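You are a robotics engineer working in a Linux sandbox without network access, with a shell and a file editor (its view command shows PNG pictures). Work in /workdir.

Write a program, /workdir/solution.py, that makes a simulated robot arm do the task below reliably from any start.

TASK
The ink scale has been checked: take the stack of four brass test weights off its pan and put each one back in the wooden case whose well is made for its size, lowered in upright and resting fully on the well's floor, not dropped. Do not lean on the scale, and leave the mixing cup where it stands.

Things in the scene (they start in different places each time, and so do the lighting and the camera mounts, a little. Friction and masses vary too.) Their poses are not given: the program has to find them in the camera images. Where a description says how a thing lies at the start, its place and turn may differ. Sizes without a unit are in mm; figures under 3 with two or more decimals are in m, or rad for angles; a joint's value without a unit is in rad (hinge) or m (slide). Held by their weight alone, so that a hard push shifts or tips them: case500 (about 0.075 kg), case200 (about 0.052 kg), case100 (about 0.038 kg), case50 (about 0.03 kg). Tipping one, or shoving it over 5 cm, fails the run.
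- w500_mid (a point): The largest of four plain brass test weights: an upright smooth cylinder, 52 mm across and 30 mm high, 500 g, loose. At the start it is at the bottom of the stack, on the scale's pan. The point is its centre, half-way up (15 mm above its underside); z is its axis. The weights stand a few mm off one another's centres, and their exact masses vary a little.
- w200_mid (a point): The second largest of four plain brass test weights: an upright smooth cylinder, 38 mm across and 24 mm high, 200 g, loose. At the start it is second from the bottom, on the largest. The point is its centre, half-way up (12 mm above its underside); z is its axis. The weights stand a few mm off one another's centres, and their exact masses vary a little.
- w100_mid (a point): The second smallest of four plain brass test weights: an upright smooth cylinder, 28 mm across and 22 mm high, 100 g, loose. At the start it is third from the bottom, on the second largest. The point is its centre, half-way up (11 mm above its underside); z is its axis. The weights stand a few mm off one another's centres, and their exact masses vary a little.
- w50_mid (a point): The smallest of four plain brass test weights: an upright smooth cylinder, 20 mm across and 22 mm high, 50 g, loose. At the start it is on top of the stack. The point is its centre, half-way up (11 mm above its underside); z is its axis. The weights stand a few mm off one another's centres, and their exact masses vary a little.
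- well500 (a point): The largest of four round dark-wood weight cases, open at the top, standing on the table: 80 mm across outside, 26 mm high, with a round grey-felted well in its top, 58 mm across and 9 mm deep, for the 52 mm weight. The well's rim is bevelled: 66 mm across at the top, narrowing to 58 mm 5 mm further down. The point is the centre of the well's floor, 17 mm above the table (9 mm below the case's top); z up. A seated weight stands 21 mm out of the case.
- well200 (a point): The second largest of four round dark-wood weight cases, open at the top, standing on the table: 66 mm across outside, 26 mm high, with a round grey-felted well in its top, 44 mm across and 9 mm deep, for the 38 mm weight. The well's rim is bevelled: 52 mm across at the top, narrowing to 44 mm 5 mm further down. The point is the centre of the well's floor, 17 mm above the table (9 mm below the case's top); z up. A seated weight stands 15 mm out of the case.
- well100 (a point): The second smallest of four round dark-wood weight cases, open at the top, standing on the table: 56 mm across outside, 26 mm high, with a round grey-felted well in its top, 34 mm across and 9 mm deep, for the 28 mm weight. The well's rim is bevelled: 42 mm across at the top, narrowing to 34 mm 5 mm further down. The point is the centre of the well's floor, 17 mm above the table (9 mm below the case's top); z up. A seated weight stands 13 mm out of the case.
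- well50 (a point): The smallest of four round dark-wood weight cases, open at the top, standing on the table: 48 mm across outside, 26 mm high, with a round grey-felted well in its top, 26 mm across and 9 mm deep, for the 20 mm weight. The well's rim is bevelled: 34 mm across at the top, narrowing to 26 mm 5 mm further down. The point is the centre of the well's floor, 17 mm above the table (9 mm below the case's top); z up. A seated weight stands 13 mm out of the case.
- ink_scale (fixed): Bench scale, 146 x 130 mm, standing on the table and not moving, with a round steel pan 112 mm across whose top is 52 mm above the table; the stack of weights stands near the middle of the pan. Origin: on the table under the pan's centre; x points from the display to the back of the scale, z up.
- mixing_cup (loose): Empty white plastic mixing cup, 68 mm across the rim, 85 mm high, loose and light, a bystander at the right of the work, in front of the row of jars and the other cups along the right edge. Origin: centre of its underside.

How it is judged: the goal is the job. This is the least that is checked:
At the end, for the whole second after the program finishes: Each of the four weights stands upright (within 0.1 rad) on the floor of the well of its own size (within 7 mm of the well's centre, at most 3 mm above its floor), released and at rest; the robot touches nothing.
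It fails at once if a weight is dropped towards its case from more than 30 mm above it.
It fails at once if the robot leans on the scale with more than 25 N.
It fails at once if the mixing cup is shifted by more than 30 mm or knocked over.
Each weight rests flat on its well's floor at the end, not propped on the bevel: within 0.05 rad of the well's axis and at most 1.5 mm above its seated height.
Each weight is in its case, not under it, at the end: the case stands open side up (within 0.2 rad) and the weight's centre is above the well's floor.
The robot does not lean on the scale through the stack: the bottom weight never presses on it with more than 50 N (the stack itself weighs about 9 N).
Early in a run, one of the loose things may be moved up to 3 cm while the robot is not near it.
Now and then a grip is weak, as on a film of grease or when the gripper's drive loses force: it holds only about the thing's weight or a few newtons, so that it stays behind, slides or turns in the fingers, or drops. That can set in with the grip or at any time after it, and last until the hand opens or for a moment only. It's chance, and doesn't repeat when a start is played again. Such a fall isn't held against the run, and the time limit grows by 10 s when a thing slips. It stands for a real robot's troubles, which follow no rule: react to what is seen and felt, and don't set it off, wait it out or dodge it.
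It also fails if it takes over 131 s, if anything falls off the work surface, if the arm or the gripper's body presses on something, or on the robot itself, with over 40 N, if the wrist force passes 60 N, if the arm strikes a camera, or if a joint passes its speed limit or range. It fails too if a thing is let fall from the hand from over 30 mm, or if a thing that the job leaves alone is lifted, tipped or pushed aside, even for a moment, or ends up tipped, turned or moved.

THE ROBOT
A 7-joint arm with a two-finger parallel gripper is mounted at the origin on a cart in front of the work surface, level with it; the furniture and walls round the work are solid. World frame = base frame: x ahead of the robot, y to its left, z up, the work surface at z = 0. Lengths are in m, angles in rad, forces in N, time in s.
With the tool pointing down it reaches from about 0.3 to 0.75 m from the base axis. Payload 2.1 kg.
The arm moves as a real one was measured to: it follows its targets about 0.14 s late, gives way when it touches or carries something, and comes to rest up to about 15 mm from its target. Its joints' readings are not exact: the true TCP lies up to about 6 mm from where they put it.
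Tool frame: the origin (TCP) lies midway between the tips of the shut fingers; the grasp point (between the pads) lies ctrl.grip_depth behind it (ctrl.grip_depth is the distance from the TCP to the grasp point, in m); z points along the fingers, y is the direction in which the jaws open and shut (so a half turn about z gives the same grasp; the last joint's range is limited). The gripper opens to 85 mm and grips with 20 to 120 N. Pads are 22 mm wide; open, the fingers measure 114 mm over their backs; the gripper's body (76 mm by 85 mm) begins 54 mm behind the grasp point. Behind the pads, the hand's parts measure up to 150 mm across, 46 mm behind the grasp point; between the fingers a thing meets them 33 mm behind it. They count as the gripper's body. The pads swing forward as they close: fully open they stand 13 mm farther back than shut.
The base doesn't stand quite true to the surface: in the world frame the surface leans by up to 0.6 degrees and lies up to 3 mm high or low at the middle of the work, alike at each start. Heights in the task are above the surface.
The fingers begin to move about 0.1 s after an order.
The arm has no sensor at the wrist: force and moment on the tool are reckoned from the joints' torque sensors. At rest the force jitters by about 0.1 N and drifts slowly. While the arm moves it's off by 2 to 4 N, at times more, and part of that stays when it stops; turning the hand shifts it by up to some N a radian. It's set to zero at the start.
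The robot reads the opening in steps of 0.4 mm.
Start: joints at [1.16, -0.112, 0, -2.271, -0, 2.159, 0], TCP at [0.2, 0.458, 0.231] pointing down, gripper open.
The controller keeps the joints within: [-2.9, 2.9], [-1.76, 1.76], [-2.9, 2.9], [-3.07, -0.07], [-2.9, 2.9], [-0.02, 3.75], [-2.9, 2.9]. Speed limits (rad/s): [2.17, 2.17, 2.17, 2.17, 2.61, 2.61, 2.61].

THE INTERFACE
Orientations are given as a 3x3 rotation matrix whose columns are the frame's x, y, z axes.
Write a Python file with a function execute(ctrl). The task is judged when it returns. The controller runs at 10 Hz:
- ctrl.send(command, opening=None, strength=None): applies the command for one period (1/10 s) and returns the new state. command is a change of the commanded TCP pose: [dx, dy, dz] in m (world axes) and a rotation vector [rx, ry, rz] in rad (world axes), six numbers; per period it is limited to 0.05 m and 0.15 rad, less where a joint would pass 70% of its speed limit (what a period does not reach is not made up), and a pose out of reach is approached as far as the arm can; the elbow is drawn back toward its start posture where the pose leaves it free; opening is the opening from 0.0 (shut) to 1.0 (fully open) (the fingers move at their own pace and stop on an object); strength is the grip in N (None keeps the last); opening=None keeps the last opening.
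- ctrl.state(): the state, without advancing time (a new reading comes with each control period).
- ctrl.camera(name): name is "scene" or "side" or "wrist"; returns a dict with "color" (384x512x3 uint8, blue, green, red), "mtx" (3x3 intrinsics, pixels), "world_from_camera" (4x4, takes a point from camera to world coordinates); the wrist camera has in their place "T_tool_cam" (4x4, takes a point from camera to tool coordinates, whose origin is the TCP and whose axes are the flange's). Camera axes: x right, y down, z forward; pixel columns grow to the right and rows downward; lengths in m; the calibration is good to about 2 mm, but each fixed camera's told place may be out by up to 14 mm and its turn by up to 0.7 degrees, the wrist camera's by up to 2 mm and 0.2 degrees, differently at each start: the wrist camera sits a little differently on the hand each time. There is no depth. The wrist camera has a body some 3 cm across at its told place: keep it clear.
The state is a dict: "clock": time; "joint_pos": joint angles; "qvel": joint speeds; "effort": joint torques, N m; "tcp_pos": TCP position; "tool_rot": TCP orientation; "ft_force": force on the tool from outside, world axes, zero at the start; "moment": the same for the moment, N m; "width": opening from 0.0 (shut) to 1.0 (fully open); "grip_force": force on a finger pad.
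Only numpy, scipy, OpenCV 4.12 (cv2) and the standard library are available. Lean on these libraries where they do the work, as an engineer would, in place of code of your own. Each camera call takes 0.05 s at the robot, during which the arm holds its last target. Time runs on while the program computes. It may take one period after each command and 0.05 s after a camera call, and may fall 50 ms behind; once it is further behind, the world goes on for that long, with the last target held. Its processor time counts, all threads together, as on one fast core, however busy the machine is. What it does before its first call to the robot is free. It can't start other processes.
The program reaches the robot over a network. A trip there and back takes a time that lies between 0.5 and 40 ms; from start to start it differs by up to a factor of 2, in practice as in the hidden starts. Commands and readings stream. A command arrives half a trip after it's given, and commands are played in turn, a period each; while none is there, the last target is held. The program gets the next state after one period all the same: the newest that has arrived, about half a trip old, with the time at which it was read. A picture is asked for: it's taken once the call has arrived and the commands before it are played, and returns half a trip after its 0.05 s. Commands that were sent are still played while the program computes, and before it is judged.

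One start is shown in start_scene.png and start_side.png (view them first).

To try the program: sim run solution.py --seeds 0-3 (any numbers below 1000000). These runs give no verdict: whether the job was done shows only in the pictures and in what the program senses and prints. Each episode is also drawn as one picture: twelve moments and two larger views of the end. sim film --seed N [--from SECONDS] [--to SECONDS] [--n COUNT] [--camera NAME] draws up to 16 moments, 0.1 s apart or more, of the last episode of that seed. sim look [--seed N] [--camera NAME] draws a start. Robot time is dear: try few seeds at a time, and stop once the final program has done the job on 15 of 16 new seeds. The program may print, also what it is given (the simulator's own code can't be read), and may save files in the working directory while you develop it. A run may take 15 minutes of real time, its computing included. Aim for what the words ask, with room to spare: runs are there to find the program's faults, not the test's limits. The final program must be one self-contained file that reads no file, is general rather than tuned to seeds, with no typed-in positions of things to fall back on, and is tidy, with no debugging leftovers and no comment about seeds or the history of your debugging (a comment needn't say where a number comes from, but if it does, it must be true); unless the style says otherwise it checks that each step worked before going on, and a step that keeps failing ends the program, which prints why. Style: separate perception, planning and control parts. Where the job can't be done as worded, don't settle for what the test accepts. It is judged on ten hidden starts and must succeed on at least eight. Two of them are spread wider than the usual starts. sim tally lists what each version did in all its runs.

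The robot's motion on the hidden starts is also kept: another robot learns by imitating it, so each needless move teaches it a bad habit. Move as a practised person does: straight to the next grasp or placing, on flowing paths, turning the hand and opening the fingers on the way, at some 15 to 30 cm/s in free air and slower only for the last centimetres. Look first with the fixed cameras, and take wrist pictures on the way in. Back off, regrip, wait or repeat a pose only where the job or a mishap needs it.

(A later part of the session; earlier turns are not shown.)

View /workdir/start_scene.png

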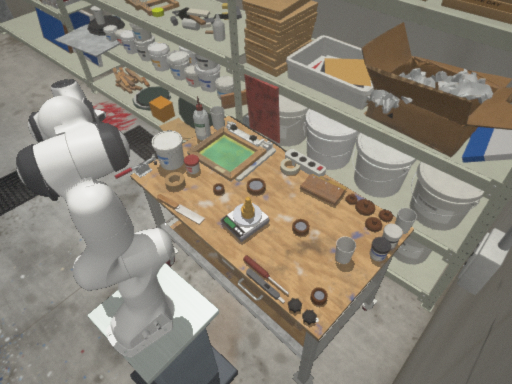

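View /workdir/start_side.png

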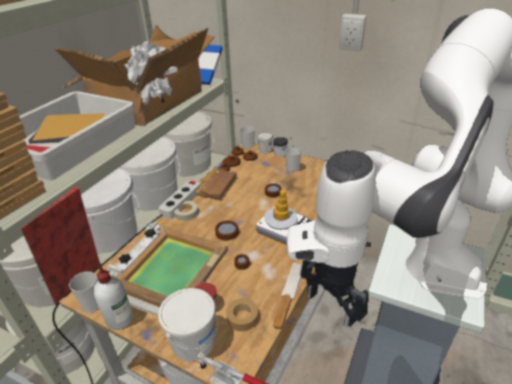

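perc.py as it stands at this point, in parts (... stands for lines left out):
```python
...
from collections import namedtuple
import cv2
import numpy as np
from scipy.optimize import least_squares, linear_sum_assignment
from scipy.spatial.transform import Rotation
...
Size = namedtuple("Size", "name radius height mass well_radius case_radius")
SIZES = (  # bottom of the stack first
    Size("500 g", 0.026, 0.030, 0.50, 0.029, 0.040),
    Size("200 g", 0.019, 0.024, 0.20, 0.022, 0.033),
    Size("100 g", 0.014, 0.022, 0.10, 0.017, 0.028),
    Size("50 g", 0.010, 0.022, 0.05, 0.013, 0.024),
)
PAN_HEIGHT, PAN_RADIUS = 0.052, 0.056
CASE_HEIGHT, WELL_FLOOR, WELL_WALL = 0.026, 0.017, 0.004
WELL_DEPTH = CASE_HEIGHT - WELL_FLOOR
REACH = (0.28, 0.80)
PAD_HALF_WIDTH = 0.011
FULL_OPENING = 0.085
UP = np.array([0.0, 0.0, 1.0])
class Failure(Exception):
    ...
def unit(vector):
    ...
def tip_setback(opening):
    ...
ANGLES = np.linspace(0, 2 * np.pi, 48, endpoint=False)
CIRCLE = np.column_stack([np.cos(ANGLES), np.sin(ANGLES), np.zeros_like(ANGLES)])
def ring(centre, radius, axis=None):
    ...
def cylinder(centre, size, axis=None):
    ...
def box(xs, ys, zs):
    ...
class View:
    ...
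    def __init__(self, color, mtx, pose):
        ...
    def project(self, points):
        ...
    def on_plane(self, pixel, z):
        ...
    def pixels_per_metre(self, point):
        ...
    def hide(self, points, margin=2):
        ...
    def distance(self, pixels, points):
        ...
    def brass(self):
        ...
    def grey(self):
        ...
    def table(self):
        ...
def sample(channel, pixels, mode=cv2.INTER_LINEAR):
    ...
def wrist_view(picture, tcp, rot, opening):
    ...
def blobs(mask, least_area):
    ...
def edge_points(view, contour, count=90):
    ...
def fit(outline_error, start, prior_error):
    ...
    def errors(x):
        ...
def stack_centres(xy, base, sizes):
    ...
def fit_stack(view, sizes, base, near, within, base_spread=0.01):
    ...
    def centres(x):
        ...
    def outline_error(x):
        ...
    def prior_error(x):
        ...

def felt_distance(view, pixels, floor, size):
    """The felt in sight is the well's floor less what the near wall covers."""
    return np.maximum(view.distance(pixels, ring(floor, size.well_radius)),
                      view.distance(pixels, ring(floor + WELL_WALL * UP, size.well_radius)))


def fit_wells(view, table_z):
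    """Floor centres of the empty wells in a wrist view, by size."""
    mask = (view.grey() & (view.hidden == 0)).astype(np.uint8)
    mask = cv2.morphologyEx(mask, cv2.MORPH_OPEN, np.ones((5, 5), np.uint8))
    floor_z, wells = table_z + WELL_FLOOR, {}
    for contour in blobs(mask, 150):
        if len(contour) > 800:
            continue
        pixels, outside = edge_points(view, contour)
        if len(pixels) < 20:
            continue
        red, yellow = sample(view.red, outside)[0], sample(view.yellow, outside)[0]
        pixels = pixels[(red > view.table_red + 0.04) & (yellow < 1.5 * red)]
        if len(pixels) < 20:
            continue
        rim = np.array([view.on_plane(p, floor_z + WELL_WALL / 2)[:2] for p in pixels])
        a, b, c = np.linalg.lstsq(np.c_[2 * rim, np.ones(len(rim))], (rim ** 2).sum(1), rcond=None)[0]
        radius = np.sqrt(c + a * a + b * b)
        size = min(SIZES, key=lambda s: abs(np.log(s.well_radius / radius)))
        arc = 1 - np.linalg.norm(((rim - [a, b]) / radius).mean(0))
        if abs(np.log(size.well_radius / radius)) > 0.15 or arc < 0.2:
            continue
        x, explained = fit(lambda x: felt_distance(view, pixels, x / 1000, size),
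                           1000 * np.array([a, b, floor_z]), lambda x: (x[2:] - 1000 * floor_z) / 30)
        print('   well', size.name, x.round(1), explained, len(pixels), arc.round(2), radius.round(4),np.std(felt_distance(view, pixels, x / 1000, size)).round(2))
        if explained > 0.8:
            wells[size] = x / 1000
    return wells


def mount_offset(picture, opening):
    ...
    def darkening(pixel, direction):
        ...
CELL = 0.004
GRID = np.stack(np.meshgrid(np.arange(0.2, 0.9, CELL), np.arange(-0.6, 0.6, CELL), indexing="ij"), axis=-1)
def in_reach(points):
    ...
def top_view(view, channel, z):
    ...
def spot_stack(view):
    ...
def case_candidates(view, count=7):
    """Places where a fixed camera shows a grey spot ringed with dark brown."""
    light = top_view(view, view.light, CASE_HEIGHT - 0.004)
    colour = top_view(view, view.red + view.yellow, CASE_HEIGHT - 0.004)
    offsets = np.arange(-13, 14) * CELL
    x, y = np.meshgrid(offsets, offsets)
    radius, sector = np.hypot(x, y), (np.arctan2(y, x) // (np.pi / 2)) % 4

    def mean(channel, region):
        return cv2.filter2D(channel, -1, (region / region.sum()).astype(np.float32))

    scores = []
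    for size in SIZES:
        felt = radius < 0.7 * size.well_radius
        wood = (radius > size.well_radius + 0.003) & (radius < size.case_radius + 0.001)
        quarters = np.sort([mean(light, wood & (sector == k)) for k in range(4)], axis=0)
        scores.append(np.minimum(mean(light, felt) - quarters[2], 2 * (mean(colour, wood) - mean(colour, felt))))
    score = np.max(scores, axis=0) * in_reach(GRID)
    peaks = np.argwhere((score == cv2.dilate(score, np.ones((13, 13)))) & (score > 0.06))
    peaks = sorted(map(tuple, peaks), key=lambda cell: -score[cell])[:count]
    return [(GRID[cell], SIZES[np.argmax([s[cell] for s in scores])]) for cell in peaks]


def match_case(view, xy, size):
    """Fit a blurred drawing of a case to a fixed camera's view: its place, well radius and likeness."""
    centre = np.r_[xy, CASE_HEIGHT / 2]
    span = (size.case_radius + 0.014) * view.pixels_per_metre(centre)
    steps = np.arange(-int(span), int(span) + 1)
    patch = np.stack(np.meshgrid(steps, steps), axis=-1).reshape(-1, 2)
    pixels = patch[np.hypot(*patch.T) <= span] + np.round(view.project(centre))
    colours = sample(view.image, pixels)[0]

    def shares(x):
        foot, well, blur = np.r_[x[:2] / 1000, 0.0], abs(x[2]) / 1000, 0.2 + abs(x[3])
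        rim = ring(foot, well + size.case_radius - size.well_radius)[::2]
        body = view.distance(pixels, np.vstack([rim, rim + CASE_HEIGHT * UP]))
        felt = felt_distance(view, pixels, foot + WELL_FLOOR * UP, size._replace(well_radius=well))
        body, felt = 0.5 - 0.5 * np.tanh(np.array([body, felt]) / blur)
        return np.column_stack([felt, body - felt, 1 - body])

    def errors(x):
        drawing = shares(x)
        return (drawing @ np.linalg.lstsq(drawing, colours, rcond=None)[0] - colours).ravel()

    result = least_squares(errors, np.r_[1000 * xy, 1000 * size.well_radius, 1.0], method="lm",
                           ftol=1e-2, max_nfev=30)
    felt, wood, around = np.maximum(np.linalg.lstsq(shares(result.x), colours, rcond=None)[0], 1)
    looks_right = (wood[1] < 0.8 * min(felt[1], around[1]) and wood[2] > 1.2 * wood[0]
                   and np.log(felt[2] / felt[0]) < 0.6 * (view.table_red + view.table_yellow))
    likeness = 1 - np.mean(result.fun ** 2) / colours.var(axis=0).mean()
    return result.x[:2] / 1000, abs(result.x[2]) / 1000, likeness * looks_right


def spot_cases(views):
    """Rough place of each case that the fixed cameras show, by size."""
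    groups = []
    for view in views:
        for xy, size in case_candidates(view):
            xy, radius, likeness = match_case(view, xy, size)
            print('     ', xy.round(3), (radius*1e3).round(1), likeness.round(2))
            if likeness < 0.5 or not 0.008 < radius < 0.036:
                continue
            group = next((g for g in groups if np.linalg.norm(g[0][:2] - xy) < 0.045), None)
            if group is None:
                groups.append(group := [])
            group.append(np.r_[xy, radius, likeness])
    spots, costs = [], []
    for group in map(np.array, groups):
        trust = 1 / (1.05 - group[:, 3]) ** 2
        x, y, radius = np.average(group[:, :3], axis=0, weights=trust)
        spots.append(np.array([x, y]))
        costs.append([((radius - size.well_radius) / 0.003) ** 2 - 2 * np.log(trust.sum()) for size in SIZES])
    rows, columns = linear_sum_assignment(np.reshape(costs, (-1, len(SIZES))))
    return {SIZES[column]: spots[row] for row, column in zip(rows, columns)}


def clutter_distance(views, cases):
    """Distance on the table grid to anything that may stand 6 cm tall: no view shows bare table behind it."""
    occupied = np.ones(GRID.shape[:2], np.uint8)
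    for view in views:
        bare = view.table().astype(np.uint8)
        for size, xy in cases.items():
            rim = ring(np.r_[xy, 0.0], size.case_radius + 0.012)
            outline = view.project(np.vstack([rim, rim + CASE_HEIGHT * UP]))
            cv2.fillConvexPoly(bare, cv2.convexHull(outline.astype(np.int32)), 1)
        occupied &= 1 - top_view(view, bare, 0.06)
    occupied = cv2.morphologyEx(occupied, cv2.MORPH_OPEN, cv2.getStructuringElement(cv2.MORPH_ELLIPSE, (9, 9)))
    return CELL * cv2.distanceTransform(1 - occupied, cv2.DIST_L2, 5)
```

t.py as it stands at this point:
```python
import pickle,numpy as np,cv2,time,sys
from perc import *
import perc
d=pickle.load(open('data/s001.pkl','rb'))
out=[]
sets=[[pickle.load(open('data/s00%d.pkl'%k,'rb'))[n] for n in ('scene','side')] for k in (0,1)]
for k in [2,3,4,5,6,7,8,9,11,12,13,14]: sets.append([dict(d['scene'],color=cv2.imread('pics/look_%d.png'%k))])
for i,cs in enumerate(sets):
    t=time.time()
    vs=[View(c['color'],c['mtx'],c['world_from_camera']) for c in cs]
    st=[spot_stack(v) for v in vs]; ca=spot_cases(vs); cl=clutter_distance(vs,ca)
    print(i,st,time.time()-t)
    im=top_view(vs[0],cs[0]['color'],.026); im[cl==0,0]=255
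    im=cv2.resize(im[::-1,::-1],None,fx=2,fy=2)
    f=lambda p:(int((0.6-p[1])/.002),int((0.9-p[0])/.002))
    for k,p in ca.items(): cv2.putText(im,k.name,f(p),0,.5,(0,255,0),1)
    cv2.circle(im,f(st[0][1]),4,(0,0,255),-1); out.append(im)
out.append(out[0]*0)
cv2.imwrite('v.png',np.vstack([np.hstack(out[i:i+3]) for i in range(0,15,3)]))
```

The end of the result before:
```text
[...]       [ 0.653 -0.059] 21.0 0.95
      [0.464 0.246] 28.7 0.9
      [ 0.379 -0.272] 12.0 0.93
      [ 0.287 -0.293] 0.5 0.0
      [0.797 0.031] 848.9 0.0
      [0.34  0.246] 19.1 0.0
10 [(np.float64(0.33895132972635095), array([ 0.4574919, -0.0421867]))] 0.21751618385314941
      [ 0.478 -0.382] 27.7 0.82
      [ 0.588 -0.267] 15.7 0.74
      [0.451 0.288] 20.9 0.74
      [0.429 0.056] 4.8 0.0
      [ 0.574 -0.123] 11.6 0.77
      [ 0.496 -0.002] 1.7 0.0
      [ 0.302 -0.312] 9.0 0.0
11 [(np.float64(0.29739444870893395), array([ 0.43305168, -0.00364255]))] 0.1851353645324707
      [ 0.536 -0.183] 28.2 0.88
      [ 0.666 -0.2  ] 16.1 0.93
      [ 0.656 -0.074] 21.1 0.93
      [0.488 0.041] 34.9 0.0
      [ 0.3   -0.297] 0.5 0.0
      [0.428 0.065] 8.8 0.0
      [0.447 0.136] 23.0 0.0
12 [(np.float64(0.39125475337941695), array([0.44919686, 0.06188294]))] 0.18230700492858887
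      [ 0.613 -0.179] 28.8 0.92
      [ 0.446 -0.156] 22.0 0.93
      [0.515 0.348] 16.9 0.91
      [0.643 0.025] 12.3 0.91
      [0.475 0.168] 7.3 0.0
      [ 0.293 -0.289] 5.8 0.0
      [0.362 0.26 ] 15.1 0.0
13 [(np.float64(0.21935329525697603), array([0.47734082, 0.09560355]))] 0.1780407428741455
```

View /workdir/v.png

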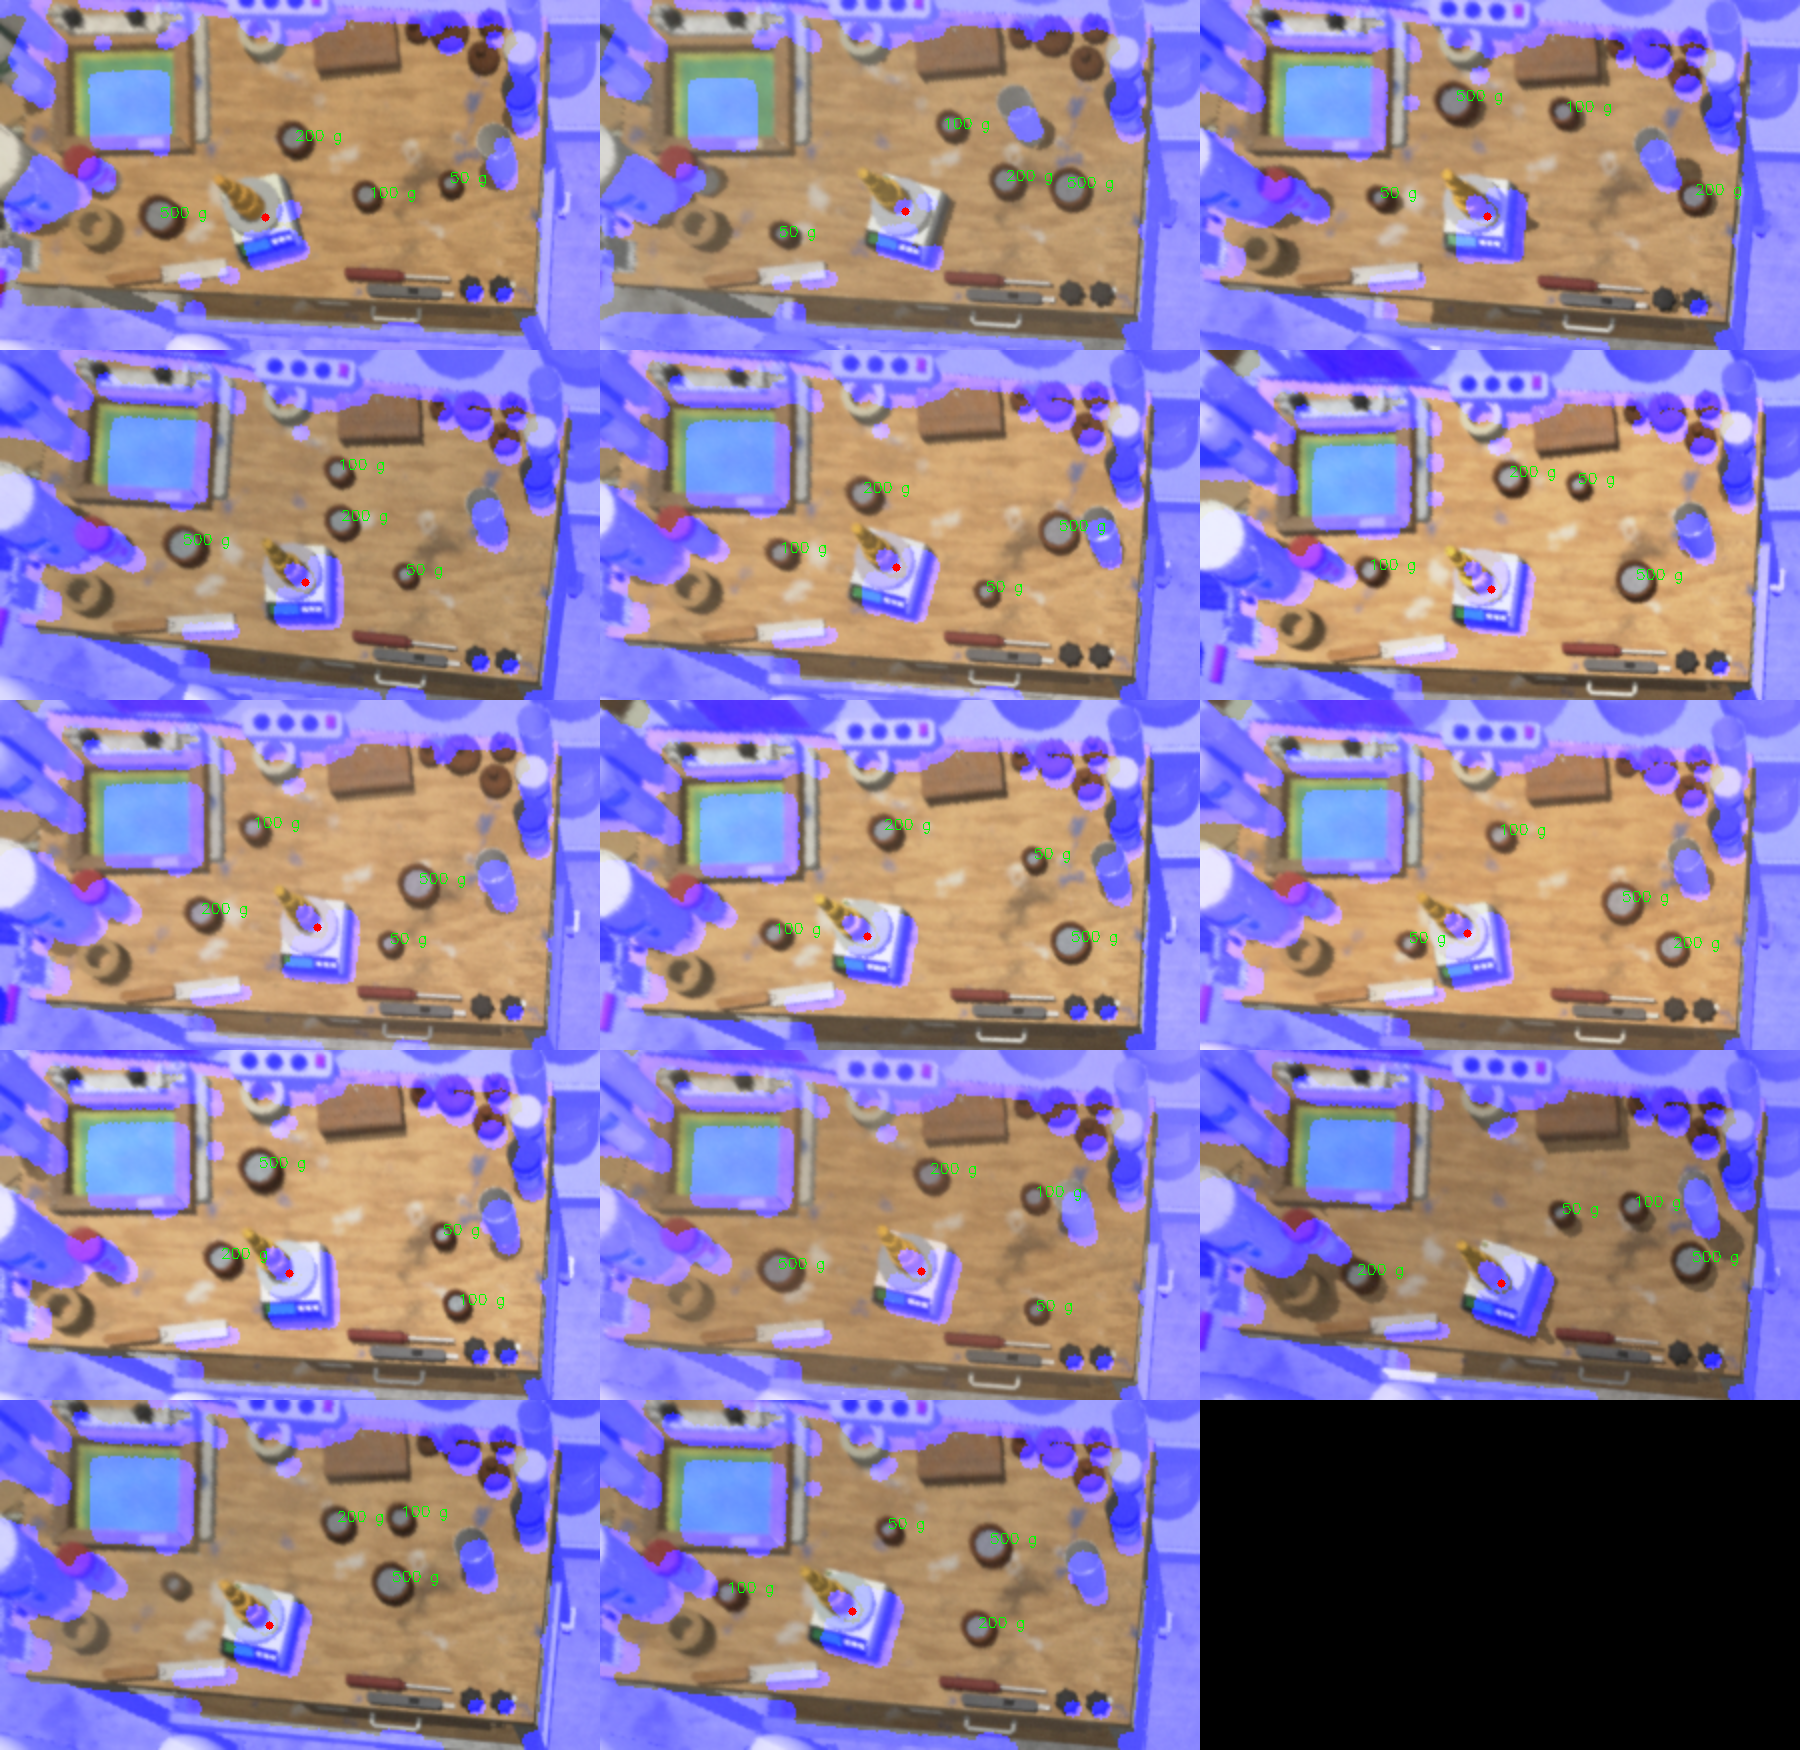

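```bash
cd /workdir; python3 - <<'E'
import re
s=open('perc.py').read()
s=re.sub(r"\n *print\('  .*","",s)
s=s.replace('''        scores.append(np.minimum(mean(light, felt) - quarters[2], 2 * (mean(colour, wood) - mean(colour, felt))))''',
'''        around = mean(light, (radius > size.case_radius + 0.006) & (radius < size.case_radius + 0.016))
        scores.append(np.min([around - quarters[2], mean(light, felt) - quarters[2] + 0.15,
                              2 * (mean(colour, wood) - mean(colour, felt))], axis=0))''')
s=s.replace("offsets = np.arange(-13, 14) * CELL","offsets = np.arange(-14, 15) * CELL").replace("count=7","count=6").replace("(score > 0.06)","(score > 0.08)")
s=s.replace("wood[1] < 0.8 * min(felt[1], around[1])","wood[1] < 0.85 * min(felt[1], around[1])").replace("np.log(felt[2] / felt[0]) < 0.6 *","np.log(felt[2] / felt[0]) < 0.7 *")
s=s.replace('''    for view in views:
        for xy, size in case_candidates(view):''','''    for view, sharpness in zip(views, (1.0, 0.25)):
        for xy, size in case_candidates(view):''')
s=s.replace("< 0.045), None)","< 0.055), None)").replace("np.r_[xy, radius, likeness])","np.r_[xy, radius, sharpness / (1.05 - likeness) ** 2])").replace("trust = 1 / (1.05 - group[:, 3]) ** 2","trust = group[:, 3]")
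s=s.replace("def fit_wells(view, table_z):","def fit_wells(view, table_z, z_spread):").replace("1000 * floor_z) / 30)","1000 * floor_z) / (1000 * z_spread))").replace("arc < 0.2:","arc < 0.12:")
s+='''

def fit_held(view, size, grasped, rot, tcp):
    """Centre and tilt (about the jaws' axis) of the weight in the hand, in the tool frame; None if not seen."""
    spot = view.project(tcp + rot @ grasped)
    least = 0.3 * np.pi * (size.radius * view.pixels_per_metre(tcp)) ** 2
    contours = blobs(view.brass(), least)
    if not contours:
        return None
    contour = max(contours, key=lambda c: cv2.pointPolygonTest(c.astype(np.float32), tuple(spot), True))
    pixels, _ = edge_points(view, contour)
    if len(pixels) < 20:
        return None

    def outline_error(x):
        axis = rot @ [np.sin(x[3] / 100), 0.0, np.cos(x[3] / 100)]
        return view.distance(pixels, cylinder(tcp + rot @ x[:3] / 1000, size, axis))

    start = np.r_[1000 * grasped, 0.0]
    x, explained = fit(outline_error, start, lambda x: (x - start) / [1.0, 1.0, 5.0, 5.0])
    return (x[:3] / 1000, x[3] / 100) if explained > 0.75 else None
'''
open('perc.py','w').write(s)
E
python3 t.py | grep -v "^ " | cut -c1-60 | head -3; python3 - <<'E'
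import pickle,cv2
from perc import *
d=pickle.load(open('data/s001.pkl','rb'))
for n,ks in (('scene',[2,3,4,5,6,7,8,9,11,12,13,14]),('side',range(40,52))):
  for k in ks:
    c=d[n]; v=View(cv2.imread('pics/look_%d.png'%k),c['mtx'],c['world_from_camera'])
    print(n,k,{s.name:p.round(2).tolist() for s,p in sorted(spot_cases([v]).items(),key=lambda a:a[0].radius)},spot_stack(v))
E
cat > rest.py <<'E'


# -------------------------------------------------------------------- planning
# A hand pose is [x, y, z, yaw, pitch]: pitch tilts the hand about the jaws' axis.

PERIOD = 0.1
CLEAR_HEIGHT = 0.105  # above the cups and jars that stand round the work
HOVER = 0.03


def hand_rotation(pose):
    return Rotation.from_euler("ZY", pose[3:]).as_matrix() @ np.diag([1.0, -1.0, -1.0])


def ease(phase):
    return 0.5 - 0.5 * np.cos(np.pi * np.clip(phase, 0, 1))


def stroke_time(change):
    """Duration of a smooth stroke that peaks at up to 0.3 m/s and 1.2 rad/s."""
    return 0.35 + max(np.linalg.norm(change[:3]) / 0.22, np.abs(change[3:]).max() / 0.85)


def rise(dz):
    return np.array([0.0, 0.0, dz, 0.0, 0.0])


def plan_arch(start, goal, floor):
    """Up, across and down strokes (change, delay, duration), overlapped as far as floor(xy) allows."""
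    across = (goal - start) * [1, 1, 0, 1, 1]
    line = start[:2] + np.linspace(0, 1, 60)[:, None] * across[:2]

    def limit(xy):
        lowest = floor(xy)
        for end, slack in ((start, 0.005), (goal, 0.02)):
            lowest = np.where(np.linalg.norm(xy - end[:2], axis=1) < slack, np.minimum(lowest, end[2]), lowest)
        return lowest - 1e-4

    top = max(start[2], goal[2], limit(line).max() + 0.006)
    up, down = rise(top - start[2]), rise(goal[2] - top)
    t_up, t_across, t_down = (stroke_time(change) for change in (up, across, down))
    times = np.arange(0, t_up + t_across + t_down, 0.03)
    delay = next((d for d in np.arange(0, t_up, 0.05) if np.all(
        start[2] + up[2] * ease(times / t_up) >= limit(start[:2] + np.outer(ease((times - d) / t_across), across[:2])))), t_up)
    lowest = limit(start[:2] + np.outer(ease((times - delay) / t_across), across[:2]))
    heights = start[2] + up[2] * ease(times / t_up)
    end = delay + t_across
    descent = next((d for d in np.arange(max(0, end - t_down), end, 0.05)
                    if np.all(heights + down[2] * ease((times - d) / t_down) >= lowest)), end)
    return [(up, 0.0, t_up), (across, delay, t_across), (down, descent, t_down)]


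def grip_reach(size):
    """How far down a weight's side the fingertips go, so that they stay clear of the case when it is seated."""
    return size.height - WELL_DEPTH - 0.003


def choose_yaw(xy, yaw_now, clutter):
    """The hand's heading that keeps the fingers and knuckles away from clutter with little turning."""
    yaws = np.arctan2(xy[1], xy[0]) + np.linspace(-1.5, 1.5, 31)
    jaws = np.column_stack([-np.sin(yaws), np.cos(yaws)])
    points = xy + jaws[:, None] * np.array([-0.075, -0.06, -0.045, 0.045, 0.06, 0.075])[:, None]
    crowding = np.maximum(0.06 - clutter(points), 0).mean(1) / 0.06
    return yaws[np.argmin(crowding + 0.03 * (yaws - yaw_now) ** 2 + 0.03 * (yaws - yaws[15]) ** 2)]


# --------------------------------------------------------------------- control

class Arm:
    """Follows a sum of smooth strokes, trimming out the arm's friction and sag."""

    LAG = 0.15
    STIFFNESS = 550.0

    def __init__(self, ctrl):
        self.ctrl = ctrl
        self.state = ctrl.state()
        rot = self.state["tool_rot"]
        self.settled = np.r_[self.tcp, np.arctan2(rot[1, 0], rot[0, 0]), 0.0]
        self.sent = self.tcp.copy(), rot
        self.strokes, self.time = [], 0.0
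        self.history = [np.r_[self.state["clock"], self.settled]]
        self.trim, self.error = np.zeros(6), np.zeros(6)
        self.trimming = np.ones(6)
        self.jaws, self.strength = None, None

    @property
    def tcp(self):
        return self.state["tcp_pos"]

    @property
    def opening(self):
        return self.state["width"] * FULL_OPENING

    @property
    def goal(self):
        return self.settled + sum(change for change, _, _ in self.strokes)

    @property
    def target(self):
        return self.settled + sum(change * ease((self.time - start) / span) for change, start, span in self.strokes)

    @property
    def time_left(self):
        return max([start + span - self.time for _, start, span in self.strokes], default=0.0)

    def add(self, change, delay=0.0, duration=None):
        self.strokes.append((change, self.time + delay, duration or stroke_time(change)))

    def steer(self, goal, duration):
        """Bend the path under way so that it ends at goal."""
        change = goal - self.goal
        self.add(change, 0.0, max(duration, np.linalg.norm(change[:3]) / 0.06))

    def halt(self):
        self.settled, self.strokes = self.target, []

    def set_jaws(self, opening, strength=None):
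        self.jaws, self.strength = min(opening / FULL_OPENING, 1.0), strength

    def step(self):
        self.time += PERIOD
        target = self.target
        self.settled = self.settled + sum(c for c, start, span in self.strokes if start + span <= self.time + 1e-6)
        self.strokes = [s for s in self.strokes if s[1] + s[2] > self.time + 1e-6]
        position = target[:3] + self.trim[:3]
        rot = Rotation.from_rotvec(self.trim[3:]).as_matrix() @ hand_rotation(target)
        command = np.r_[position - self.sent[0], Rotation.from_matrix(rot @ self.sent[1].T).as_rotvec()]
        self.state = self.ctrl.send(command, self.jaws, self.strength)
        self.sent = position, rot
        self.history = self.history[-8:] + [np.r_[self.state["clock"], target]]
        self._update_trim()

    def _update_trim(self):
        history = np.array(self.history)
        due = np.array([np.interp(self.state["clock"] - self.LAG, history[:, 0], c) for c in history[:, 1:].T])
        turn = Rotation.from_matrix(hand_rotation(due) @ self.state["tool_rot"].T).as_rotvec()
        self.error = np.r_[due[:3] - self.tcp, turn]
        pace = np.abs(history[-1] - history[max(-4, -len(history))])[1:] / 0.3
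        haste = np.r_[pace[:3] / 0.05, np.full(3, pace[3:].max() / 0.3)]
        self.trim += self.trimming * np.array([0.3] * 3 + [0.15] * 3) / (1 + haste ** 2) * self.error
        self.trim = np.clip(self.trim, -np.repeat([0.025, 0.06], 3), np.repeat([0.025, 0.06], 3))

    def picture(self):
        """A wrist picture with the hand's place, turn and opening at the moment it was taken."""
        before = self.state
        picture = self.ctrl.camera("wrist")
        after = self.state = self.ctrl.state()
        share = np.clip(1 - 0.05 / max(after["clock"] - before["clock"], 0.05), 0, 1)
        turn = Rotation.from_matrix(after["tool_rot"] @ before["tool_rot"].T).as_rotvec()
        return (picture, before["tcp_pos"] + share * (after["tcp_pos"] - before["tcp_pos"]),
                Rotation.from_rotvec(share * turn).as_matrix() @ before["tool_rot"], self.opening)


# ------------------------------------------------------------------------- job

class Lost(Exception):
    pass


def dbg(job, *a):
    print("%.1f" % job.arm.state["clock"], *[np.round(x * 1000, 1) if isinstance(x, (np.ndarray, float)) else x for x in a])


class Job:
    def __init__(self, ctrl):
        self.ctrl = ctrl
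        views = [View(p["color"], p["mtx"], p["world_from_camera"]) for p in map(ctrl.camera, ("scene", "side"))]
        self.mount = mount_offset(ctrl.camera("wrist"), ctrl.state()["width"] * FULL_OPENING)
        misfit, xy = min(map(spot_stack, views), key=lambda spot: spot[0])
        if misfit > 1.0:
            raise Failure("the fixed cameras show no stack of weights")
        self.stack = stack_centres(xy, PAN_HEIGHT, SIZES)
        self.table_z = 0.0
        cases = spot_cases(views)
        self.wells = {size: np.r_[xy, WELL_FLOOR] for size, xy in cases.items()}
        self.clutter_map = clutter_distance(views, cases)
        self.arm = Arm(ctrl)
        self.held = None
        dbg(self, "mount", self.mount, "stack", xy, *self.wells.values())

    def clutter(self, points):
        cells = np.clip(np.round((points - GRID[0, 0]) / CELL).astype(int), 0, np.array(GRID.shape[:2]) - 1)
        return self.clutter_map[cells[..., 0], cells[..., 1]]

    def look(self):
        picture, tcp, rot, opening = self.arm.picture()
        mount = picture["T_tool_cam"].copy()
        mount[:3, 3] += self.mount
        return wrist_view(dict(picture, T_tool_cam=mount), tcp, rot, opening), tcp, rot

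    def step(self):
        self.arm.step()
        if self.held is not None and self.arm.opening < 2 * self.held.radius - 0.004:
            raise Lost

    def floor(self, xy):
        hang = 0.0 if self.held is None else self.held.height - grip_reach(self.held)
        lowest = np.full(len(xy), self.table_z + CLEAR_HEIGHT)
        if len(self.stack):
            top = self.stack[-1, 2] + SIZES[len(self.stack) - 1].height / 2
            near = np.linalg.norm(xy - self.stack[-1, :2], axis=1) < 0.075
            lowest = np.where(near, np.maximum(lowest, top + 0.012), lowest)
        return lowest + hang

    def travel(self, goal):
        for stroke in plan_arch(self.arm.goal, goal, self.floor):
            self.arm.add(*stroke)

    def advance(self, within, height=np.inf):
        arm = self.arm
        while arm.strokes and (np.linalg.norm((arm.goal - arm.target)[:2]) > within
                               or abs(arm.goal[2] - arm.target[2]) > height):
            self.step()

    def settle(self, tolerance, patience=10):
        arm = self.arm
        while arm.strokes:
            self.step()
        for _ in range(patience):
            if np.all(abs(arm.goal[:3] - arm.tcp) < tolerance):
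                break
            self.step()

    def pick(self, size, yaw):
        arm = self.arm
        sizes = SIZES[:len(self.stack)]
        lift = size.height / 2 - grip_reach(size) - tip_setback(2 * size.radius)

        def grasp():
            return np.r_[self.stack[-1] + lift * UP, yaw, 0.0]

        def measure():
            view = self.look()[0]
            found = fit_stack(view, sizes, self.table_z + PAN_HEIGHT, self.stack[0], 0.07)
            dbg(self, " stack", None if found is None else found[-1], "tcp", arm.tcp)
            if found is not None:
                self.stack = found
                self.table_z = found[0, 2] - SIZES[0].height / 2 - PAN_HEIGHT
            return found is not None

        self.travel(grasp() + rise(HOVER + grip_reach(size)))
        self.advance(0.9 * np.linalg.norm((arm.goal - arm.target)[:2]))
        arm.set_jaws(2 * size.radius + 0.024)
        self.advance(0.06)
        measure()
        arm.steer(grasp() + rise(HOVER + grip_reach(size)), max(arm.time_left, 0.4))
        self.advance(0.006, 0.02)
        if not measure():
            raise Failure("no stack")
        arm.steer(grasp() + rise(HOVER + grip_reach(size)), 0.4)
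        arm.add(rise(-HOVER - grip_reach(size)), 0.0, 0.9)
        self.advance(0.01, 0.022)
        measure()
        arm.steer(grasp(), 0.4)
        self.settle([0.0015, 0.0015, 0.0012])
        arm.set_jaws(0.0, 50)
        for _ in range(12):
            before = arm.opening
            self.step()
            if arm.state["grip_force"] > 10 and before - arm.opening < 0.0005:
                break
        self.grasped = arm.state["tool_rot"].T @ (self.stack[-1] - arm.tcp) * [1, 0, 1]
        dbg(self, " grasped", self.grasped, "err", arm.goal[:3] - arm.tcp, "w", arm.opening, arm.state["grip_force"] / 1000)
        self.held = size
        self.stack = self.stack[:-1]
        arm.trim[2] += 9.81 * size.mass / arm.STIFFNESS

    def place(self, size, yaw):
        arm = self.arm

        def seat():
            pose = np.r_[0, 0, 0, yaw, 0.0]
            pose[:3] = self.wells[size] + size.height / 2 * UP - hand_rotation(pose) @ self.grasped
            return pose

        def measure(spread, hand):
            view, tcp, rot = self.look()
            found = fit_wells(view, self.wells[size][2] - WELL_FLOOR, spread)
            self.wells.update(found)
            held = fit_held(view, size, self.grasped, rot, tcp) if hand else None
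            dbg(self, " well", found.get(size), "tcp", arm.tcp, "held", *(held or [None]))
            return size in found

        above = rise(WELL_DEPTH + HOVER)
        self.travel(seat() + above)
        self.advance(0.07)
        measure(0.01, False)
        arm.steer(seat() + above, 0.5)
        self.advance(0.008)
        measure(0.004, True)
        arm.steer(seat() + above, 0.4)
        self.advance(0.008, 0.02)
        measure(0.001, False)
        arm.steer(seat() + rise(WELL_DEPTH + 0.004), 0.7)
        while arm.time_left > 0.25:
            self.step()
        arm.trimming[2] = 0
        for k in range(20):
            arm.settled[2] -= 0.003
            self.step()
            dbg(self, "   ", arm.tcp - seat()[:3], arm.error, arm.state["ft_force"] / 1000)
            if arm.error[2] < -0.005:
                break
        self.held = None
        arm.set_jaws(2 * size.radius + 0.016)
        for _ in range(3):
            self.step()
        arm.trim[2] -= 9.81 * size.mass / arm.STIFFNESS
        arm.trimming[2] = 1

    def run(self):
        for size in reversed(SIZES):
            yaw = choose_yaw(self.wells[size][:2], self.arm.goal[3], self.clutter)
            self.pick(size, yaw)
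            self.place(size, yaw)
        self.arm.add(rise(0.08))
        self.settle(0.01)
        self.look()


def execute(ctrl):
    try:
        Job(ctrl).run()
    except Failure as failure:
        print("Stopped:", failure)
E
cat > mk.sh <<'E'
cat perc.py rest.py > solution.py
cat solution.py wrap.py > dev.py
E
cat > wrap.py <<'E'


import pickle, traceback
_execute = execute
class Rec:
    def __init__(s, c): s.c = c; s.log = []; s.pics = []; s.grip_depth = c.grip_depth
    def state(s): return s.c.state()
    def send(s, cmd, opening=None, strength=None):
        st = s.c.send(cmd, opening, strength); s.log.append(dict(st, cmd=np.array(cmd), op=opening)); return st
    def camera(s, n):
        a = s.c.state(); p = s.c.camera(n); s.pics.append((n, a, s.c.state(), p)); return p
def execute(ctrl):
    np.set_printoptions(suppress=True, linewidth=200)
    r = Rec(ctrl)
    try: _execute(r)
    except Exception: print(traceback.format_exc())
    key = "%05d" % (abs(r.pics[0][3]["world_from_camera"][0, 3]) * 1e6 % 1e5)
    print("log", key)
    pickle.dump((r.log, r.pics), open("data/r%s.pkl" % key, "wb"))
E
sh mk.sh; sim run dev.py --seeds 1
```

```text
0 [(np.float64(0.45749553565083406), array([0.46507651, 0.06
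1 [(np.float64(0.26462792498378374), array([ 0.47779815, -0.
2 [(np.float64(0.3387066924836109), array([0.46787893, 0.024
scene 2 {'50 g': [0.51, 0.24], '100 g': [0.68, -0.13], '200 g': [0.51, -0.39], '500 g': [0.7, 0.09]} (np.float64(0.3387066924836109), array([0.46787893, 0.02475657]))
scene 3 {'50 g': [0.45, -0.21], '100 g': [0.66, -0.07], '200 g': [0.56, -0.08], '500 g': [0.51, 0.23]} (np.float64(0.4473267880998412), array([ 0.43434721, -0.01177927]))
scene 4 {'50 g': [0.42, -0.17], '100 g': [0.5, 0.24], '200 g': [0.61, 0.08], '500 g': [0.54, -0.32]} (np.float64(0.44498902744557656), array([0.46448749, 0.00720122]))
scene 5 {'50 g': [0.63, -0.16], '100 g': [0.46, 0.26], '200 g': [0.65, -0.02], '500 g': [0.44, -0.27]} (np.float64(0.3019982194856951), array([0.42173824, 0.01753301]))
scene 6 {'50 g': [0.41, -0.18], '100 g': [0.65, 0.1], '200 g': [0.47, 0.2], '500 g': [0.53, -0.24]} (np.float64(0.4091375176576353), array([ 0.44487321, -0.03580576]))
scene 7 {'50 g': [0.58, -0.27], '100 g': [0.43, 0.25], '200 g': [0.64, 0.03], '500 g': [0.42, -0.34]} (np.float64(0.2378690385086891), array([0.42702612, 0.0655157 ]))
scene 8 {'50 g': [0.41, 0.18], '100 g': [0.63, 0.0], '200 g': [0.4, -0.34], '500 g': [0.5, -0.24]} (np.float64(0.3408384324501396), array([0.43211997, 0.06433232]))
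scene 9 {'50 g': [0.53, -0.28], '100 g': [0.39, -0.31], '200 g': [0.48, 0.16], '500 g': [0.66, 0.08]} (np.float64(0.20249011531402902), array([0.45209281, 0.02060525]))
scene 11 {'50 g': [0.38, -0.27], '100 g': [0.61, -0.27], '200 g': [0.65, -0.06], '500 g': [0.46, 0.25]} (np.float64(0.33895132972635095), array([ 0.4574919, -0.0421867]))
scene 12 {'50 g': [0.57, -0.12], '100 g': [0.59, -0.27], '200 g': [0.45, 0.29], '500 g': [0.48, -0.38]} (np.float64(0.29739444870893395), array([ 0.43305168, -0.00364255]))
scene 13 {'50 g': [0.53, 0.25], '100 g': [0.67, -0.2], '200 g': [0.66, -0.07], '500 g': [0.54, -0.18]} (np.float64(0.39125475337941695), array([0.44919686, 0.06188294]))
scene 14 {'50 g': [0.64, 0.02], '100 g': [0.51, 0.35], '200 g': [0.45, -0.16], '500 g': [0.61, -0.18]} (np.float64(0.21935329525697603), array([0.47734082, 0.09560355]))
side 40 {'50 g': [0.47, 0.24], '100 g': [0.66, -0.12], '200 g': [0.67, 0.09], '500 g': [0.51, -0.39]} (np.float64(0.052666180396489036), array([0.44563025, 0.02213594]))
side 41 {'50 g': [0.46, -0.21], '100 g': [0.68, -0.07], '200 g': [0.57, -0.08], '500 g': [0.51, 0.24]} (np.float64(0.3984798179152631), array([ 0.44001506, -0.01734906]))
side 42 {'50 g': [0.49, 0.26], '100 g': [0.6, 0.1], '200 g': [0.53, -0.27]} (np.float64(0.22801808489768843), array([0.45580931, 0.04265443]))
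side 43 {'50 g': [0.68, -0.15], '100 g': [0.49, 0.29], '200 g': [0.69, 0.0]} (np.float64(0.030250269222540392), array([0.46002377, 0.02527347]))
side 44 {'100 g': [0.68, 0.1], '200 g': [0.5, 0.21], '500 g': [0.56, -0.24]} (np.float64(0.11803929755858067), array([ 0.46987141, -0.02853502]))
side 45 {'100 g': [0.47, 0.29], '200 g': [0.68, 0.06]} (np.float64(0.397636011325504), array([0.46213294, 0.09060905]))
side 46 {'50 g': [0.42, 0.18], '100 g': [0.65, 0.01], '500 g': [0.52, -0.26]} (np.float64(0.2457854625106163), array([0.44193726, 0.06131361]))
side 47 {'50 g': [0.52, -0.29], '200 g': [0.48, 0.16], '500 g': [0.66, 0.07]} (np.float64(0.24947255991955986), array([0.44348981, 0.01799606]))
side 48 {'100 g': [0.63, -0.25], '200 g': [0.67, -0.05], '500 g': [0.48, 0.24]} (np.float64(0.1523693010063238), array([ 0.46997149, -0.02965243]))
side 49 {'50 g': [0.58, -0.09], '100 g': [0.59, -0.24], '200 g': [0.44, 0.31]} (np.float64(0.8463045633155188), array([ 0.4380738 , -0.00237043]))
side 50 {'50 g': [0.49, 0.27], '100 g': [0.64, -0.17], '200 g': [0.63, -0.05], '500 g': [0.51, -0.16]} (np.float64(0.3033510276913808), array([0.42055496, 0.08094162]))
side 51 {'50 g': [0.61, 0.04], '100 g': [0.47, 0.34], '200 g': [0.42, -0.15], '500 g': [0.59, -0.16]} (np.float64(0.152496944914237), array([0.43964617, 0.10189241]))
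seed 1: ran (33.26 s, 0.42 s of it while the program computed)
  peaks (forces smoothed over 0.04 s; joint_speed as a share of its limit): {'wrist_N': 9.25, 'joint_speed': 0.35}
  printed:
    0.6 mount [-0.9 -1.7  0.5] stack [458.4  65.9] [ 534.1 -301.    17. ] [ 508.9 -132.9   17. ] [622.8  13.5  17. ] [467.3 282.2  17. ]
    2.7  stack [466.3  66.4 137.9] tcp [410.5 121.1 234.2]
    3.2  stack [465.1  66.  137.2] tcp [445.7  74.  206.9]
    3.7  stack [463.8  65.8 138.7] tcp [464.3  63.5 162.2]
    5.5  grasped [-0.7  0.  -0.3] err [-1.4 -0.3  1.5] w 17.9 48.8
    7.2  well None tcp [ 513.4 -216.7  153.6] held None
    7.6  well [ 531.8 -314.1   17.6] tcp [ 527.4 -284.4  105.4] held [-0.2  0.6 -1.3] 41.5
    7.9  well [ 531.2 -313.3   18. ] tcp [ 532.4 -299.7   69.7] held None
    8.5     [ 4.5 -0.3 22.6] [-4.3  0.1 -2.2 -5.1 -3.7  1.3] [-8.5  4.2  1.8]
    8.6     [ 4.7 -0.7 16.8] [-4.6  0.6 -2.2 -5.7 -1.6  1.7] [-8.9  3.8  0.2]
    8.7     [ 4.4 -0.7 10.6] [-4.4  0.7 -1.5 -6.5 -0.6  2.4] [-8.6  3.4  0.3]
    8.8     [ 3.8 -0.6  5.5] [-3.8  0.6 -0.  -7.6  0.3  3.3] [-8.5  5.3  0.4]
    8.9     [ 4.  -0.8  3.9] [-4.   0.8 -1.4 -7.9  3.6  4.5] [-10.6   4.5   6.8]
    9.0     [ 4.5 -1.2  3.8] [-4.5  1.2 -4.3 -8.5  6.8  5.6] [-10.5   4.7   6. ]
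    9.1     [ 5.  -1.7  3.6] [-5.   1.7 -7.1 -8.3 10.9  6.7] [-9.7  4.   8.6]
    11.4  stack [465.8  67.6 116.3] tcp [472.6   4.5 160. ]
    11.9  stack [466.   65.7 117. ] tcp [463.3  61.4 157.1]
    12.4  stack [466.   65.8 117.2] tcp [462.6  65.5 147.8]
    13.8  grasped [-0.6  0.   1.5] err [-0.8 -0.2 -0.8] w 25.9 49.1
    14.9  well None tcp [488.8 -62.2 143. ] held None
    15.3  well [ 509.4 -141.    21.1] tcp [ 498.6 -133.4  110.1] held [1.  0.9 2. ] 11.8
    15.4  well [ 509.4 -141.1   21.1] tcp [ 499.7 -137.6  101.7] held None
    16.0     [ 1.3  0.2 22.5] [ -1.3  -0.2  -2.   14.6 -10.9  -7.2] [-9.3  2.   0.4]
    16.1     [ 1.9  0.3 17.5] [-1.8 -0.3 -3.  11.9 -8.4 -6.4] [-8.   1.7  0.7]
    16.2     [ 1.9 -0.1 12.5] [-1.8  0.1 -3.3  9.6 -7.2 -5.3] [-9.   2.8  0.2]
    16.3     [ 1.6 -0.6  8.1] [-1.6  0.6 -2.6  7.7 -6.7 -4.2] [-8.3  3.   0. ]
    16.4     [ 1.5 -1.   4.7] [-1.5  1.  -2.2  6.1 -5.9 -3.3] [-8.5  2.1 -0.3]
    16.5     [ 1.6 -1.1  2. ] [-1.6  1.1 -2.5  4.8 -4.8 -2.6] [-8.4  2.9 -0. ]
    16.6     [ 1.8 -0.9 -0.5] [-1.8  0.9 -3.   3.7 -3.7 -2.1] [-8.4  2.9  0.6]
    16.7     [ 2.  -0.6 -3. ] [-2.   0.6 -3.5  2.9 -2.4 -1.8] [-9.7  2.2  5.7]
    16.8     [ 2.9 -0.8 -3.1] [-2.9  0.8 -6.4  2.9  1.  -1.5] [-10.    2.1   4.1]
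    18.4  stack [466.3  64.6  93.5] tcp [479.9  -5.3 129.1]
    18.9  stack [467.1  64.2  94.4] tcp [464.4  62.6 135. ]
    19.4  stack [467.1  64.4  94.7] tcp [461.9  63.7 126.4]
    20.7  grasped [-1.5  0.   0.1] err [-1.6 -0.2 -1.4] w 35.7 50.8
    21.7  well None tcp [538.2  37.6 134.5] held None
    22.1  well [625.1   5.7  19.5] tcp [610.4   9.4 108.7] held [0.1 0.7 4.2] 15.9
    22.3  well [624.9   5.7  19.6] tcp [619.1   5.6  91.1] held None
    22.9     [-0.8  0.3 15.9] [  0.9  -0.3   4.6   4.7 -11.6   0.3] [-7.   1.6 -0.4]
    23.0     [ 0.   0.3 11.4] [ 0.  -0.3  3.1  4.6 -8.9 -0.3] [-9.1  1.7 -0.3]
    23.1     [0.4 0.3 7. ] [-0.4 -0.3  2.2  4.4 -7.2 -0.8] [-7.2  1.8 -0.6]
    23.2     [0.6 0.3 3. ] [-0.6 -0.3  2.5  4.4 -6.  -1.2] [-8.   2.1  8.5]
    23.3     [1.9 0.1 3. ] [-1.9 -0.1 -0.5  4.3 -2.6 -1.4] [-8.   1.5  4.8]
    23.4     [2.1 0.  3. ] [-2.1 -0.  -3.5  4.3 -1.7 -1.6] [-8.8  1.2  3.5]
    23.5     [2.3 0.  3. ] [-2.3 -0.  -6.5  4.3 -1.1 -1.7] [-9.4  1.8  5.6]
    25.1  stack [466.7  67.7  67. ] tcp [545.4  42.1 104.5]
    25.4  stack [467.7  68.3  67.3] tcp [485.5  61.8 111.8]
    26.0  stack [468.1  68.8  66.9] tcp [461.6  66.7  97.4]
    27.4  grasped [-1.8  0.  -5.8] err [-1.7 -0.8 -0.7] w 50.2 54.7
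    28.7  well [461.5 259.2  19.8] tcp [459.7 209.9 129.4] held None
    29.0  well [461.8 259.5  18.8] tcp [465.2 248.8 123. ] held [-1.4  0.6 -6.7] -4.0
    29.3  well [461.5 259.5  18.2] tcp [465.8 259.4  90.7] held None
    29.9     [ 2.2  1.8 19.6] [-2.1 -1.8  1.   0.9 -9.4  1.4] [-4.6  0.1 -4.5]
    30.0     [ 0.9  1.6 14.8] [-0.9 -1.6 -0.2  1.  -6.8  1.1] [-4.8 -0.6 -2.7]
    30.1     [-0.2  0.9  9.9] [ 0.2 -0.9 -0.8  1.3 -5.5  0.9] [-6.   0.2 -3.6]
    30.2     [-0.8  0.1  5.8] [ 0.8 -0.1 -0.3  1.6 -4.9  1.2] [-4.3  1.2 -5.4]
    30.3     [-0.8 -0.5  2.5] [ 0.8  0.5 -0.   1.7 -3.9  1.9] [-6.3  0.6 -4.5]
    30.4     [-0.5 -0.8 -0.2] [ 0.5  0.8 -0.3  1.7 -2.6  2.2] [-4.2  1.  -4.1]
    30.5     [-0.1 -0.8 -2.3] [ 0.1  0.8 -1.2  1.5 -0.9  2.1] [-6.8  0.2  4.6]
    30.6     [ 0.4 -0.5 -2.1] [-0.4  0.5 -4.4  1.3  1.7  1.4] [-6.1  0.   0.1]
    30.7     [ 0.8 -0.3 -2.2] [-0.8  0.3 -7.3  1.7  3.5  0.7] [-6.9 -0.1  1.9]
    log 45770
seed 1 drawn, picture: /workdir/pics/film_4_1.png
1 run
```

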